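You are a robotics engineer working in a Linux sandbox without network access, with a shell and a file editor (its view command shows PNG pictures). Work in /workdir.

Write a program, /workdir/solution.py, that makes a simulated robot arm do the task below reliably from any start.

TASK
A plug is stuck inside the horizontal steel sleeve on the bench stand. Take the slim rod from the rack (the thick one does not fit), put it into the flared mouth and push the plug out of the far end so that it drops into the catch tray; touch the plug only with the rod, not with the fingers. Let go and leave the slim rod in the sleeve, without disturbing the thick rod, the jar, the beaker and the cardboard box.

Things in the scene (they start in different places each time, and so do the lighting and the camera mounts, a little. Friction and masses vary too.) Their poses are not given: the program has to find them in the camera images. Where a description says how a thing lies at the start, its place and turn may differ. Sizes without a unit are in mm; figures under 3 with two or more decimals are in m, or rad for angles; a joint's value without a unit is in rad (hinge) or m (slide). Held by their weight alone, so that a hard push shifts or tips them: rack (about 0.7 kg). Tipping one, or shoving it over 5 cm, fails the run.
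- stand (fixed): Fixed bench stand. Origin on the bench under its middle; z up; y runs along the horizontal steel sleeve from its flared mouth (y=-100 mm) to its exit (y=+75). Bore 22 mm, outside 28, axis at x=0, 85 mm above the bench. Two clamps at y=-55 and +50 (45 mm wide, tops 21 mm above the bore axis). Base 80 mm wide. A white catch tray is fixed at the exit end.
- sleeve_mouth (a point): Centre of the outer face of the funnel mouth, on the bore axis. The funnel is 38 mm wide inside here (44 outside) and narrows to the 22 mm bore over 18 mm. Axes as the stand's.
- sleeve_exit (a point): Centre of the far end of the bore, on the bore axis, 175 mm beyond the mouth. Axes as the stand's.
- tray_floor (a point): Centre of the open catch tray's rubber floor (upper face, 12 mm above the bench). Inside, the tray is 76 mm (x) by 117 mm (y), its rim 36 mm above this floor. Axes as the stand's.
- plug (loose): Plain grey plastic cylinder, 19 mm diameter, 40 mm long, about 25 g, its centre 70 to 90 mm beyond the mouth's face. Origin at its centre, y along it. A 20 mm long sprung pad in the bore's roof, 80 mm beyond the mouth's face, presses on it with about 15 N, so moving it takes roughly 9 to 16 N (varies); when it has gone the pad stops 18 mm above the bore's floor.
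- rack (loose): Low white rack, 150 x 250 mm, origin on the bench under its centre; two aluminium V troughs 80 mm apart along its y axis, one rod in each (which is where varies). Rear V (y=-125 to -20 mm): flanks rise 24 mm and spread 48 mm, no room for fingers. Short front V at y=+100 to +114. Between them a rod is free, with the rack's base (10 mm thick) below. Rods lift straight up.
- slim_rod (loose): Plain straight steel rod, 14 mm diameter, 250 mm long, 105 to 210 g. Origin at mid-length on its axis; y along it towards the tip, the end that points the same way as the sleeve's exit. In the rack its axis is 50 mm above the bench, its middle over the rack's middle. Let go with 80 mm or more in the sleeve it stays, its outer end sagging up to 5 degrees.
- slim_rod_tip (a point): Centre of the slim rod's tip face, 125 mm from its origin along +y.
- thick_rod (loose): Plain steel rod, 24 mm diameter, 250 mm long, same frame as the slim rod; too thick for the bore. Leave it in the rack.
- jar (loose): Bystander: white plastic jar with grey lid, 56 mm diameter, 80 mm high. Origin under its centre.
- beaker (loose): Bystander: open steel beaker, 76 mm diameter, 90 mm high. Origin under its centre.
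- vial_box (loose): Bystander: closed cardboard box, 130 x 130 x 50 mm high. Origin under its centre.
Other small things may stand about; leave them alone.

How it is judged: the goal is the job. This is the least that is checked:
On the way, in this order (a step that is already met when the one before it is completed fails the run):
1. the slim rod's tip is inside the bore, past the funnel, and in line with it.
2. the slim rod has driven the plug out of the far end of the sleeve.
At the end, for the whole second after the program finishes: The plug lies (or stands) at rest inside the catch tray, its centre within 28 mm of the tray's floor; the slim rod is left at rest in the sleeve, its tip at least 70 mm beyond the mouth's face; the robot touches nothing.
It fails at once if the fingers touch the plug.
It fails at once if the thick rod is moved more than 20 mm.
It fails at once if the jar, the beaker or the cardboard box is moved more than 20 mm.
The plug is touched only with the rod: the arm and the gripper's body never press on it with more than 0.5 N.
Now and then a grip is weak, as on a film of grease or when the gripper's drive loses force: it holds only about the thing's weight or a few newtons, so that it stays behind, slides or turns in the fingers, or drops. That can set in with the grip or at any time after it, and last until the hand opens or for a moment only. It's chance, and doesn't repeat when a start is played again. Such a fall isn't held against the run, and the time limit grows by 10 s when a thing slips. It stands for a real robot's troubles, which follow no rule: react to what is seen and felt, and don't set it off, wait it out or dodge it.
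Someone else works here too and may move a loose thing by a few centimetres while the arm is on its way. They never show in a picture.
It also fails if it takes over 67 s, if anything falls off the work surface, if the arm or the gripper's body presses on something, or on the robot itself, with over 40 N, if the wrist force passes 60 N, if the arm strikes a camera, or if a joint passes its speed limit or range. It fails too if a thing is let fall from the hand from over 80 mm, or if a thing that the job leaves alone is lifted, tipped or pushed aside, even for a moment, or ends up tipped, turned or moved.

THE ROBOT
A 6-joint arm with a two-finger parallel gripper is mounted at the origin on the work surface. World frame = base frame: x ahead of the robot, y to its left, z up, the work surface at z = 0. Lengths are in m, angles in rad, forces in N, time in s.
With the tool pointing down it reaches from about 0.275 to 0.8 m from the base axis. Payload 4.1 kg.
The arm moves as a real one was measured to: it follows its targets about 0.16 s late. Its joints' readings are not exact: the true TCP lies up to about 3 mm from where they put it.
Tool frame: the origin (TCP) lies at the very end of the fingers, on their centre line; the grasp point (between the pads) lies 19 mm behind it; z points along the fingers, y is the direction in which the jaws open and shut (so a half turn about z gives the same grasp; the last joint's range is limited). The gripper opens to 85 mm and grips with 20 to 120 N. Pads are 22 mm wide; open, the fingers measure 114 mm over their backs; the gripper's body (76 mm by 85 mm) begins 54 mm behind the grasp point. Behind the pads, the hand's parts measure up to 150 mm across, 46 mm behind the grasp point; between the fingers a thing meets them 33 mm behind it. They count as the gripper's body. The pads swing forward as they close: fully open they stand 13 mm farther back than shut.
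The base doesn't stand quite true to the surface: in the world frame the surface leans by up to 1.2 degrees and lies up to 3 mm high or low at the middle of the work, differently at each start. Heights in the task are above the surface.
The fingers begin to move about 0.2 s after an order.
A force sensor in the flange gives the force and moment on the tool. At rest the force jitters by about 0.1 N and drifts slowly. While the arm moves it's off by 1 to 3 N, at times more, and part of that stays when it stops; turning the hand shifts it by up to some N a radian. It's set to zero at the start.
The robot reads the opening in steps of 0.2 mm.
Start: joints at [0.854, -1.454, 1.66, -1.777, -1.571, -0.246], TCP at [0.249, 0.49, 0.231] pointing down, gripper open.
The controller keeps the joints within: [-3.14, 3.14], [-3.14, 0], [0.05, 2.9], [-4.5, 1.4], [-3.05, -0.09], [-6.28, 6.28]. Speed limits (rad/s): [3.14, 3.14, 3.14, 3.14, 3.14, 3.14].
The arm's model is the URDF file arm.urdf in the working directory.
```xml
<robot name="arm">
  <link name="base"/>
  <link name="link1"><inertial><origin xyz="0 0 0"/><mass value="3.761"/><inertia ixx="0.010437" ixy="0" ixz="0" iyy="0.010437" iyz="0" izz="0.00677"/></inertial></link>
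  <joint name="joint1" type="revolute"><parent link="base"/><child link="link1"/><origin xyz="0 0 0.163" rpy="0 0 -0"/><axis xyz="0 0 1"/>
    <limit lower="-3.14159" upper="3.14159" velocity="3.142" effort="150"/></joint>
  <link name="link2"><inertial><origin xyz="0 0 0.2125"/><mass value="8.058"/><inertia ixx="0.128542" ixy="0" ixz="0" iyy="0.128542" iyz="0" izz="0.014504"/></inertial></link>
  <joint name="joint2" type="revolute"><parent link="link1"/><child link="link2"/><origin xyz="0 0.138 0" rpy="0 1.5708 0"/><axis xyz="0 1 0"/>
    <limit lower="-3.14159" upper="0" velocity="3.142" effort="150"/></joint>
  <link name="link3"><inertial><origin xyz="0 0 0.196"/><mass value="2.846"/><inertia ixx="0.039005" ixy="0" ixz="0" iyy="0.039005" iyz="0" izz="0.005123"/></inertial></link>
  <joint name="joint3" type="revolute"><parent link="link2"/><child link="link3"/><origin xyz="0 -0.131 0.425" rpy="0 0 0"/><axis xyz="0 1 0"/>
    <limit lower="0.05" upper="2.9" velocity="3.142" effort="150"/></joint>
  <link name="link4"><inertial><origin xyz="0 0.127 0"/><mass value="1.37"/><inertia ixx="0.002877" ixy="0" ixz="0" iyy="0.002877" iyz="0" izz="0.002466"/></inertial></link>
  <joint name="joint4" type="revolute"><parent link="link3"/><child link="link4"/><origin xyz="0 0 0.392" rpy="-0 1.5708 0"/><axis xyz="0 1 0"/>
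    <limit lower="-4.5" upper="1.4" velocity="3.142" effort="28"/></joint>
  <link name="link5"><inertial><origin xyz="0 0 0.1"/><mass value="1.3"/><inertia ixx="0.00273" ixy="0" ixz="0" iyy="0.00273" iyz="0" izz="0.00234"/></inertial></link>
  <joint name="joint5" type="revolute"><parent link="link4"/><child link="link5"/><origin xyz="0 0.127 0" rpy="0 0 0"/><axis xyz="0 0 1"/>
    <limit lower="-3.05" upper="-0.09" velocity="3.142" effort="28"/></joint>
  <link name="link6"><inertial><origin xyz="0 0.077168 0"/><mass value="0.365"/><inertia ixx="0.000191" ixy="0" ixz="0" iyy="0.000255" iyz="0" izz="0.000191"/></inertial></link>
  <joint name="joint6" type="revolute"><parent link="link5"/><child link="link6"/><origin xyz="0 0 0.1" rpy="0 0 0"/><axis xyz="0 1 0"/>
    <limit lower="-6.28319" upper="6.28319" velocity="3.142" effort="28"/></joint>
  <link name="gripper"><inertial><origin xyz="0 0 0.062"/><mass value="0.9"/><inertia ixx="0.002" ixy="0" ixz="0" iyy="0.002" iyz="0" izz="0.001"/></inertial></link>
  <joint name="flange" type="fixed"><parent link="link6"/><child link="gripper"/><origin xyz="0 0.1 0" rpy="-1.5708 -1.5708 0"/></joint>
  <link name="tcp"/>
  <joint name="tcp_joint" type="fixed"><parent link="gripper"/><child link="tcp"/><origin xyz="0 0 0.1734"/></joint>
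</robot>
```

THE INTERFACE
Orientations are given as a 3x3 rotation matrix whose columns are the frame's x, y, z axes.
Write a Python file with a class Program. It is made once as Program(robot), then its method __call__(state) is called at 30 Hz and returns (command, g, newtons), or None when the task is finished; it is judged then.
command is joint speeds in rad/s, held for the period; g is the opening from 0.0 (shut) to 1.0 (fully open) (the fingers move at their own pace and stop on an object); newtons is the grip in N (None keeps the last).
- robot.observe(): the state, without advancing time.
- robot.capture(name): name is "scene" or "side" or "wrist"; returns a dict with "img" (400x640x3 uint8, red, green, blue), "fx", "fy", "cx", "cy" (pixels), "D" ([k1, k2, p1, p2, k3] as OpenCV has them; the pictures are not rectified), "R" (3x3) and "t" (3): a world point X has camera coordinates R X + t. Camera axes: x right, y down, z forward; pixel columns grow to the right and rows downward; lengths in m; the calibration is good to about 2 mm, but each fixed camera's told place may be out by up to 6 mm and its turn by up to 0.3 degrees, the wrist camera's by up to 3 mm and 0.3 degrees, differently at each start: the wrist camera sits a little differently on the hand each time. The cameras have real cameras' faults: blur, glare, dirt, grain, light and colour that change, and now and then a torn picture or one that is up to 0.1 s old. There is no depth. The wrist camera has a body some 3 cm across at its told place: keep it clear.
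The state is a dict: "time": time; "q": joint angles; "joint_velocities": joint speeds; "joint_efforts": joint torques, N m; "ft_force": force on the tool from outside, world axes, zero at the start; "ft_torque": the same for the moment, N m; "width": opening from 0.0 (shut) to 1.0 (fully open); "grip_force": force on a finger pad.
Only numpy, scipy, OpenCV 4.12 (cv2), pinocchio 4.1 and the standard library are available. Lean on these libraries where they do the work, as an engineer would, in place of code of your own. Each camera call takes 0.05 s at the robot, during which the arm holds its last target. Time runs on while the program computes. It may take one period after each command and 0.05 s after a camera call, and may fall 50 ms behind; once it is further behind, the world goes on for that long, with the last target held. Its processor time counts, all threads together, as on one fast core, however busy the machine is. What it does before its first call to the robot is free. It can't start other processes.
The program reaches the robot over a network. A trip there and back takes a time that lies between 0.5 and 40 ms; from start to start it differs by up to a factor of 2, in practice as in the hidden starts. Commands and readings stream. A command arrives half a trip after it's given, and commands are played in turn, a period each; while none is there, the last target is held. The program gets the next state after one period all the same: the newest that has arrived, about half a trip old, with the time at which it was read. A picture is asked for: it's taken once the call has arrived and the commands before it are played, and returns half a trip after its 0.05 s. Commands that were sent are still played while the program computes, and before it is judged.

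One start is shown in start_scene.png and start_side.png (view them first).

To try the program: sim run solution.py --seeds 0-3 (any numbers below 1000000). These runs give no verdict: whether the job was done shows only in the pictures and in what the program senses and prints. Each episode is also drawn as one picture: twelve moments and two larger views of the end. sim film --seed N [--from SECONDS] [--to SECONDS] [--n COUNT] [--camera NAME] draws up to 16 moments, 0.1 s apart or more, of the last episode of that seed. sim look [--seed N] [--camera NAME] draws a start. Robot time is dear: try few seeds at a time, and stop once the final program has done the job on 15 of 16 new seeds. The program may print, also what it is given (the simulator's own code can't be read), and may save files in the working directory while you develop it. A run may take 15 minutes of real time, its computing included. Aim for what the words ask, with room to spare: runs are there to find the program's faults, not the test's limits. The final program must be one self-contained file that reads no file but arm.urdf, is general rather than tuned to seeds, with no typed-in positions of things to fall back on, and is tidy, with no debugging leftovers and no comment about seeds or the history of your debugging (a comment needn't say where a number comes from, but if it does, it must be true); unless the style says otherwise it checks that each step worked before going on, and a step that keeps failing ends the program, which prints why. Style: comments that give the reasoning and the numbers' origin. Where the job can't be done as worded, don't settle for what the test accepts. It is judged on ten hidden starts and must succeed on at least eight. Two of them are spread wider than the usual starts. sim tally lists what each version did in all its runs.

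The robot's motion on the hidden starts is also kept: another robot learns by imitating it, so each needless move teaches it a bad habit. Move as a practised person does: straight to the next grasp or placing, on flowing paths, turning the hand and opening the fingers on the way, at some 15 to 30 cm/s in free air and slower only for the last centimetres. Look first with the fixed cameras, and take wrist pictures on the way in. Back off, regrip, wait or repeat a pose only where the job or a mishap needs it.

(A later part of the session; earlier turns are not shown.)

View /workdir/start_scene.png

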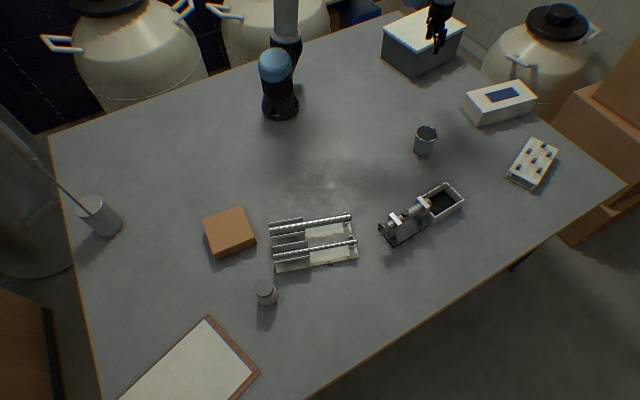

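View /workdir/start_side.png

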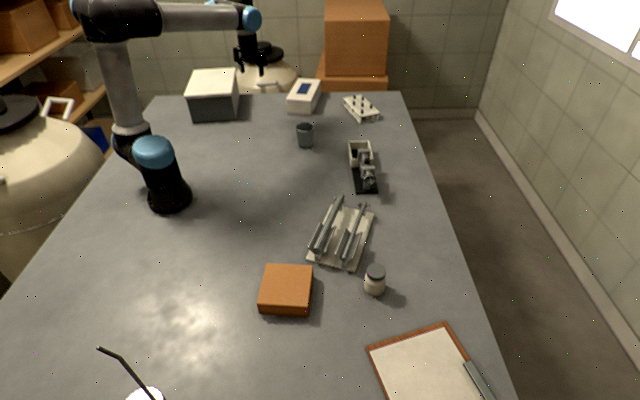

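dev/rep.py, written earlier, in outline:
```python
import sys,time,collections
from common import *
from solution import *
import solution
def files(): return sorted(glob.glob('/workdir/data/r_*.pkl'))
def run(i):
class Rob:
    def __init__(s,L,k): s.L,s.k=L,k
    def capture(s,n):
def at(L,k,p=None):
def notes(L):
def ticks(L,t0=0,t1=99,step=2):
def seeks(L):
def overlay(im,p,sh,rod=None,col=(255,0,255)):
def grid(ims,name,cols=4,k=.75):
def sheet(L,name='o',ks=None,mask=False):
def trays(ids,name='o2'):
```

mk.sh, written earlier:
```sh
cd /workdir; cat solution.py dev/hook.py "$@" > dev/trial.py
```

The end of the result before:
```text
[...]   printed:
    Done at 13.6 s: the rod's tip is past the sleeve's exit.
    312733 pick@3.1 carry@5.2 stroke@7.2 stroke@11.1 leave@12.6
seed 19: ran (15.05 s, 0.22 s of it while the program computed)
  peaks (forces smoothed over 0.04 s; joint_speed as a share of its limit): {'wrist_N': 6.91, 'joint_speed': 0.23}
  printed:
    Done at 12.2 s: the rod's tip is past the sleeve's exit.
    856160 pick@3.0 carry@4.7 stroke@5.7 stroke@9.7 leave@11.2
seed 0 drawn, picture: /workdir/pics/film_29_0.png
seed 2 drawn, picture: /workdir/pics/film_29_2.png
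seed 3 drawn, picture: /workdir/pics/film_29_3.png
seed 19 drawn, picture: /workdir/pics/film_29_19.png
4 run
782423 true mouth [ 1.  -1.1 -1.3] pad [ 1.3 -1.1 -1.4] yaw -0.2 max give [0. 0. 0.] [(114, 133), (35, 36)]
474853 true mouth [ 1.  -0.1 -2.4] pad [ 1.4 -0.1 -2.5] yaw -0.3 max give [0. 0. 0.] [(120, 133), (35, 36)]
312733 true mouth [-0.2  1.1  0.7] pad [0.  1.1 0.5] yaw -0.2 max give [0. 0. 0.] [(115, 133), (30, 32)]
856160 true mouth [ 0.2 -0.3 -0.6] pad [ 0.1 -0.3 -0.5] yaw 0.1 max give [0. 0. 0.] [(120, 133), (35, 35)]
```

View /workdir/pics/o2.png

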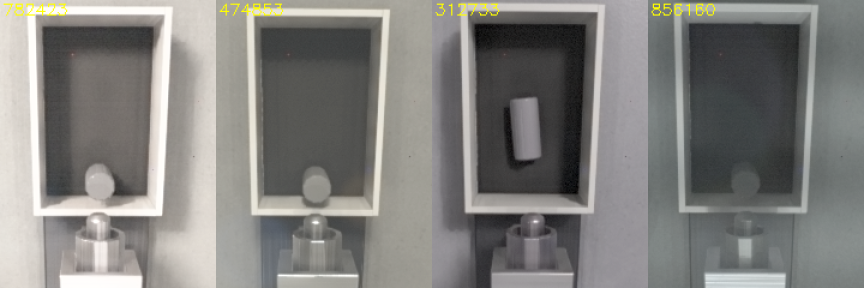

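```bash
cd /workdir; cat > dev/drop.py <<'E'
class Program(Logged):
    """Fault injection: the jaws spring open for a moment at a random time of the carry or the entry."""
    t0 = None
    def carry(s):
        if s.t0 is None:
            r = np.random.default_rng(); s.t0 = s.time + r.uniform(*WHEN); print('drop at +%.2f' % (s.t0 - s.time))
        yield from super().carry()
    def __call__(s, st):
        out = super().__call__(st)
        if out and s.t0 and s.t0 < s.time < s.t0 + .25: out = (out[0], 19 / 85, out[2])
        return out
WHEN = (0.1, 2.4)
E
sh dev/mk.sh dev/drop.py; sim run dev/trial.py --seeds 4-7 | grep -v drawn
```

```text
seed 4: ran (31.68 s, 2.62 s of it while the program computed)
  peaks (forces smoothed over 0.04 s; joint_speed as a share of its limit): {'wrist_N': 38.75, 'joint_speed': 0.26}
  printed:
    drop at +1.65
    At 7.1 s: the rod has slipped out of the fingers.
    At 12.6 s: bumped into something.
    Done at 28.8 s: the rod's tip is past the sleeve's exit.
    237144 pick@3.2 carry@4.9 stroke@6.7 recover@7.1 find_rod@8.6 [True seated=False depth=0 [ 614. -227.    6.   -7.    0.]] pick@10.4 carry@12.3 recover@12.6 put_back@12.6 find_rod@17.3 [True seated=True depth=0 [ 443. -123.   51.    1.    0.]] pick@18.9 carry@20.5 stroke@22.3 stroke@26.3 leave@27.8
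seed 5: ran (23.21 s, 1.18 s of it while the program computed)
  peaks (forces smoothed over 0.04 s; joint_speed as a share of its limit): {'wrist_N': 6.09, 'joint_speed': 0.27}
  printed:
    drop at +1.39
    At 7.0 s: the rod has slipped out of the fingers.
    Done at 20.3 s: the rod's tip is past the sleeve's exit.
    098629 pick@3.3 carry@5.0 stroke@6.5 recover@7.0 find_rod@8.5 [True seated=False depth=0 [612. -50.   4.  -4.   1.]] pick@9.9 carry@11.8 stroke@13.9 stroke@17.8 leave@19.3
seed 6: ran (12.64 s, 1.79 s of it while the program computed)
  peaks (forces smoothed over 0.04 s; joint_speed as a share of its limit): {'wrist_N': 7.4, 'joint_speed': 0.27}
  printed:
    drop at +2.10
    At 7.9 s: the rod has slipped out of the fingers.
    Stopped at 9.6 s: the rod lies where the fingers can't get at it.
    876393 pick@3.6 carry@5.3 stroke@6.3 recover@7.9 find_rod@9.4 [True seated=False depth=0 [ 529. -158.   25.   -4.   -1.]]
seed 7: ran (50.83 s, 6.4 s of it while the program computed)
  peaks (forces smoothed over 0.04 s; joint_speed as a share of its limit): {'wrist_N': 23.36, 'joint_speed': 0.35}
  printed:
    drop at +0.49
    At 5.9 s: the rod has slipped out of the fingers.
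    At 11.1 s: the rod has turned in the fingers.
    At 19.8 s: the rod has turned in the fingers.
    At 27.1 s: the rod has turned in the fingers.
    At 34.5 s: the rod has turned in the fingers.
    At 41.9 s: the rod has turned in the fingers.
    At 49.4 s: the rod has turned in the fingers.
    Stopped at 49.5 s: still not done after 6 recoveries.
    153557 pick@3.1 carry@4.9 stroke@5.9 recover@5.9 find_rod@7.3 [True seated=False depth=0 [525. -37.  47.  12.  -5.]] pick@8.7 carry@10.3 recover@11.1 put_back@11.1 find_rod@15.3 [True seated=False depth=0 [525. -36.  46.  12.  -7.]] pick@16.8 carry@18.5 recover@19.8 put_back@19.8 find_rod@23.1 [True seated=False depth=0 [526. -38.  46.  12.  -7.]] pick@24.7 carry@26.3 recover@27.1 put_back@27.1 find_rod@30.6 [True seated=False depth=0 [526. -38.  46.  12.  -7.]] pick@32.1 carry@33.7 recover@34.5 put_back@34.5 find_rod@38.0 [True seated=False depth=0 [527. -45.  47.  12.  -7.]] pick@39.5 carry@41.2 recover@41.9 put_back@41.9 find_rod@45.4 [True seated=False depth=0 [526. -35.  45.  12.  -7.]] pick@47.0 carry@48.7
4 run
```

```bash
cd /workdir/dev; cat >> rep.py <<'E'
def drain(g):
    try:
        while True: next(g)
    except StopIteration as e: return e.value
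def finds(ids,name='o',redo=False,first=9):
    ims=[]
    for i in ids:
        L=run(i);M=L['marks']
        for j in [j for j,(n,s) in enumerate(M) if n=='find_rod'][:first]:
            k=M[j][1]['n'];p=at(L,k)
            if redo:
                t=time.process_time();ok=drain(p.find_rod());rod=p.rod_pose();print(L['name'],k,ok,p.seated,'depth %.0f'%(p.depth()*1e3),(vector(rod)*U)[:5],'%.1fs'%(time.process_time()-t))
            else:
                if j+1>=len(M): continue
                rod=p.world.pose('rack')@M[j+1][1]['rod']
            p=at(L,k);sh=p.shoot('wrist');a=overlay(L['caps'][k][1]['img'].copy(),p,sh,rod)[:,120:520]
            sh=p.shoot('scene');b=L['caps'][k+1][1]['img'];c=sh.project(p.world.camera(sh),rod[None,:3,3])[0][0]
            b=cv2.resize(cv2.getRectSubPix(b,(134,134),tuple(c)),(400,400),interpolation=cv2.INTER_CUBIC)
            for e in (sh.project(p.world.camera(sh),apply(rod,np.outer([-1,1],ROD_HALF*EY)))[0]-c)*400/134+199.5: cv2.circle(b,tuple(e.astype(int).tolist()),3,(255,0,255),-1)
            im=(255*(np.hstack([a,b])/255.)**.8).astype('uint8');cv2.putText(im,L['name']+' %d'%k,(5,20),0,.6,(255,255,0),2);ims.append(im)
    grid(ims,name,2 if len(ims)<7 else 3,1 if len(ims)<7 else .8)
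E
python3 -c "
from rep import *
finds(range(-4,0),first=2)
L=run('237144');ticks(L,11.8,12.9,2)
L=run('153557');ticks(L,10,11.3,3); seeks(dict(extra=[e for e in L['extra'] if 7<e[0]<11.2]));sheet(L,'o2',ks=range(14,22),mask=True)"
```

View /workdir/pics/o.png

View /workdir/pics/o2.png

```text
11.88 [0. 0.] [  12.5 -260.5    9.1] [12.1 -5.5  7. ] F [ 0.2 -1.3  0.5] M [-1 -4  0] w 35.9 g 0
11.94 [0. 0.] [  12.5 -260.5    5.9] [12.1 -5.5  7. ] F [ 1.4 -0.7  1.1] M [-1 -3  1] w 35.9 g 0
12.01 [0. 0.] [  12.5 -260.5    3.8] [12.1 -5.5  7. ] F [ 1.4 -0.7  0.4] M [-1 -3  0] w 35.9 g 0
12.07 [0. 0.] [  12.5 -260.5    2.6] [12.1 -5.5  7. ] F [ 1.4 -0.2  0.3] M [-1 -5  1] w 35.9 g 0
12.14 [0. 0.] [  12.5 -260.5    2.1] [12.1 -5.5  7. ] F [-1.7 -1.3 -0.5] M [-14  51   1] w 32.5 g 0
12.21 [0. 0.] [  12.6 -260.5    1.9] [12.1 -5.5  7. ] F [-6.6  0.8 10.1] M [ 15 234   0] w 22.9 g 5
12.28 [0. 0.] [  12.4 -260.7    2.1] [12.1 -5.5  7. ] F [-2.5  2.1 15.3] M [ 30 186   9] w 13.0 g 18
12.34 [0. 0.] [  12.7 -260.7    2.2] [12.2 -5.5  7. ] F [-2.3  0.1  7.3] M [ -5 101   0] w 12.1 g 41
12.41 [0. 0.] [  12.7 -260.8    2.2] [12.2 -5.5  7. ] F [-2.2 -0.2  7.4] M [-6 96  0] w 12.1 g 41
12.47 [0. 0.] [  12.6 -260.7    2.2] [12.2 -5.5  7. ] F [-0.8 -0.7  4.4] M [-21  58   0] w 12.1 g 40
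12.54 [0. 0.] [  12.6 -260.7    2.4] [12.2 -5.4  7.3] F [ 1.7 -0.3 -1.3] M [ 0 -4  1] w 12.1 g 39
12.61 [0. 0.] [  12.5 -260.5    3.1] [12.  -5.2  8.1] F [ 1.3  0.5 -1.8] M [-4 -2  1] w 12.1 g 39
12.68 [0. 0.] [  12.6 -260.6    3.8] [12.2 -5.3  8.7] F [ 1.6  0.3 -0.8] M [-5 -5  0] w 12.1 g 39
12.74 [0. 0.] [  12.5 -260.7    3.3] [12.1 -5.5  8.2] F [ 0.9  0.1 -1.4] M [-2 -3  1] w 12.1 g 39
12.81 [0. 0.] [  12.4 -261.5    2.8] [12.  -6.3  7.7] F [ 1.6  0.  -1.1] M [ 0 -3  0] w 12.1 g 39
12.88 [0. 0.] [  12.4 -263.5    2.6] [11.9 -8.2  7.6] F [ 1.3  0.8 -1.1] M [ 5 -2  1] w 12.1 g 39
10.04 [0. 0.] [ -10.9 -273.1   34.8] [-48.3 -50.8  33.9] F [-1.1  1.5 -0.3] M [17  7  0] w 35.9 g 0
10.14 [0. 0.] [ -10.8 -273.    32.9] [-48.3 -50.8  33.9] F [-1.6  1.3 -0.1] M [17  7 -1] w 35.9 g 0
10.24 [0. 0.] [ -10.7 -273.    32.4] [-48.3 -50.8  33.9] F [-1.2  1.2 -0.2] M [17  7  0] w 27.6 g 0
10.34 [0. 0.] [ -10.7 -273.    32.2] [-48.4 -50.8  33.9] F [-4.7  1.4  5.9] M [10 73 -8] w 13.0 g 23
10.44 [0. 0.] [ -10.7 -273.    32.2] [-48.4 -50.8  33.9] F [-3.8  1.3  3.1] M [13 62 -5] w 12.5 g 40
10.54 [0. 0.] [ -10.8 -273.    32.4] [-48.4 -50.8  34.1] F [-1.6  1.  -1.3] M [21  7  0] w 12.5 g 40
10.64 [0. 0.] [ -10.9 -273.    33.5] [-48.5 -50.8  35.2] F [-1.5  1.1 -1.1] M [20  8  0] w 12.5 g 40
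10.74 [0. 0.] [ -10.9 -273.    36.4] [-48.5 -50.8  38.1] F [-1.6  0.9 -1.7] M [18  8  0] w 12.5 g 40
10.84 [0. 0.] [ -10.8 -273.    40.3] [-48.5 -50.8  42. ] F [-1.9  1.3 -1. ] M [21  6 -1] w 12.5 g 40
10.94 [0. 0.] [ -10.8 -273.    44.7] [-48.5 -50.8  46.4] F [-0.7  1.  -2.1] M [21  7  0] w 12.5 g 40
11.14 [0. 0.] [ -10.8 -273.    53.7] [-41.5 -75.4  -5. ] F [-1.3  1.2 -2.6] M [19  8 -1] w 12.5 g 40
11.24 [0. 0.] [ -10.6 -273.    53.6] [-41.2 -75.4  -5.2] F [-1.3  0.7 -1.4] M [20  7  0] w 12.5 g 40
7.49 3 (0.5, 50, 0, 0, 0) 23.9 (19.1) [ 0.3  5.2  0.  -0.   0. ] [528.1 -40.5  49.5  12.5   0.7]
7.49 3 (3, 0, 0, 5, 0) 0.4 (-3.2) [9.5 0.3 0.  4.6 0. ] [555.9  56.4  55.6   0.   17.3]
7.49 3 (3, 0, 0, 5, 0) -0.3 (-1.9) [-5.8  0.1  0.  -2.3  0. ] [541.5  69.3  67.7  -7.1  11.7]
7.49 3 (3, 0, 0, 5, 0) 1.2 (-0.0) [-6.   0.1  0.  -3.4  0. ] [542.4  82.3  78.6  -8.3   4.9]
7.49 3 (3, 0, 0, 5, 0) 2.5 (-1.9) [-4.6  0.1 -0.  -3.1  0. ] [545.   96.9  80.6  -8.    4.1]
7.49 3 (3, 0, 0, 5, 0) 3.5 (-0.8) [-3.1  0.1 -0.  -4.2  0. ] [547.8 111.8  81.7  -9.1   4.1]
7.49 3 (3, 0, 0, 5, 0) 1.8 (-0.9) [-3.1  0.1 -0.  -4.7  0. ] [549.1 126.7  82.7  -9.6   4.1]
7.49 3 (3, 0, 0, 5, 0) 1.4 (-0.6) [-0.1  0.   0.  -4.8  0. ] [553.4 141.3  83.8  -9.7   4.1]
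7.49 3 (3, 0, 0, 5, 0) 1.9 (-0.5) [ 3.3 -0.   0.  -4.1  0. ] [558.  155.7  84.5  -9.    0.9]
7.49 3 (3, 0, 0, 5, 0) 1.3 (0.2) [ 3.9 -0.1  0.  -4.6  0. ] [559.9 170.6  84.7  -9.5   0.9]
7.49 3 (3, 0, 0, 5, 0) 0.9 (0.2) [ 4.5 -0.   0.  -2.5  0. ] [561.7 185.5  85.   -7.4   0.9]
7.49 3 (3, 0, 0, 5, 0) 3.5 (2.8) [ 2.  -0.   0.   0.6  0. ] [560.5 200.7  85.2  -4.2   0.9]
7.49 3 (3, 0, 0, 5, 0) 1.8 (1.2) [ 1.9 -0.  -0.   0.2  0. ] [561.8 215.6  85.4  -4.7   0.9]
7.49 3 (3, 0, 0, 5, 0) 2.4 (1.9) [ 1.2 -0.   0.  -0.1  0. ] [562.3 230.6  85.6  -5.    0.9]
7.49 3 (1, 15, 1, 1, 1) 3.7 (3.5) [ 0.3 -1.1  0.9 -0.1 -0.1] [560.7 199.5  86.   -4.3   0.7]
7.49 3 (3, 40, 4, 1.5, 2) 27.2 (25.5) [-0.8 -4.5  1.6  0.2  0.9] [525.2 -36.7  47.3  12.4  -5.2]
7.49 3 (3, 40, 4, 1.5, 2) 22.8 (20.6) [-0.2 -6.7 -1.6  0.   1.3] [617.8 -28.6  37.3  10.9  -6.5]
7.49 3 (3, 40, 4, 1.5, 2) 14.6 (11.0) [-0.3 -3.6  1.5  0.3 -1.9] [518.  -55.1  36.2  14.1   2.4]
7.49 3 (3, 40, 4, 1.5, 2) 20.7 (17.5) [-1.3 -5.   3.6 -0.2 -1.2] [533.3 -56.7  37.9  16.    6.5]
7.49 3 (3, 40, 4, 1.5, 2) 17.2 (12.3) [ -0.4 -30.2  -1.5   0.8   1.5] [529.4 -54.6  50.5   7.6   0.3]
7.49 3 (3, 40, 4, 1.5, 2) 23.3 (21.1) [-0.4  6.1 -1.6 -0.3  0.6] [608.  -22.6  18.2  12.4  -0.5]
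7.49 1 (2, 0, 0, 1, 0) 11.5 (10.6) [ 1.1 -0.   0.  -0.1  0. ] [526.4 -36.5  47.3  12.3  -5.2]
8.72 1 (12, 0, 0, 3, 0) 10.3 (10.2) [-0. -0.  0.  0.  0.] [525.2 -36.7  47.3  12.4  -5.2]
9.17 1 (12, 0, 0, 3, 0) 8.5 (5.5) [ 1.6  0.   0.  -0.1  0. ] [526.8 -36.4  47.3  12.2  -5.2]
9.59 1 (12, 0, 0, 3, 0) 6.3 (5.5) [0.1 0.  0.  0.2 0. ] [527.  -36.3  47.3  12.5  -5.2]
10.94 1 (0.6, 0, 12, 0, 45) 3.8 (0.1) [ -0.1   0.    3.7   0.  -33.7] [526.4 -36.2  63.5  12.3 -38.9]
11.06 1 (0.6, 0, 12, 0, 45) 3.7 (0.0) [ -0.2   0.    3.8   0.  -32.2] [526.4 -36.3  69.   12.3 -37.4]
```

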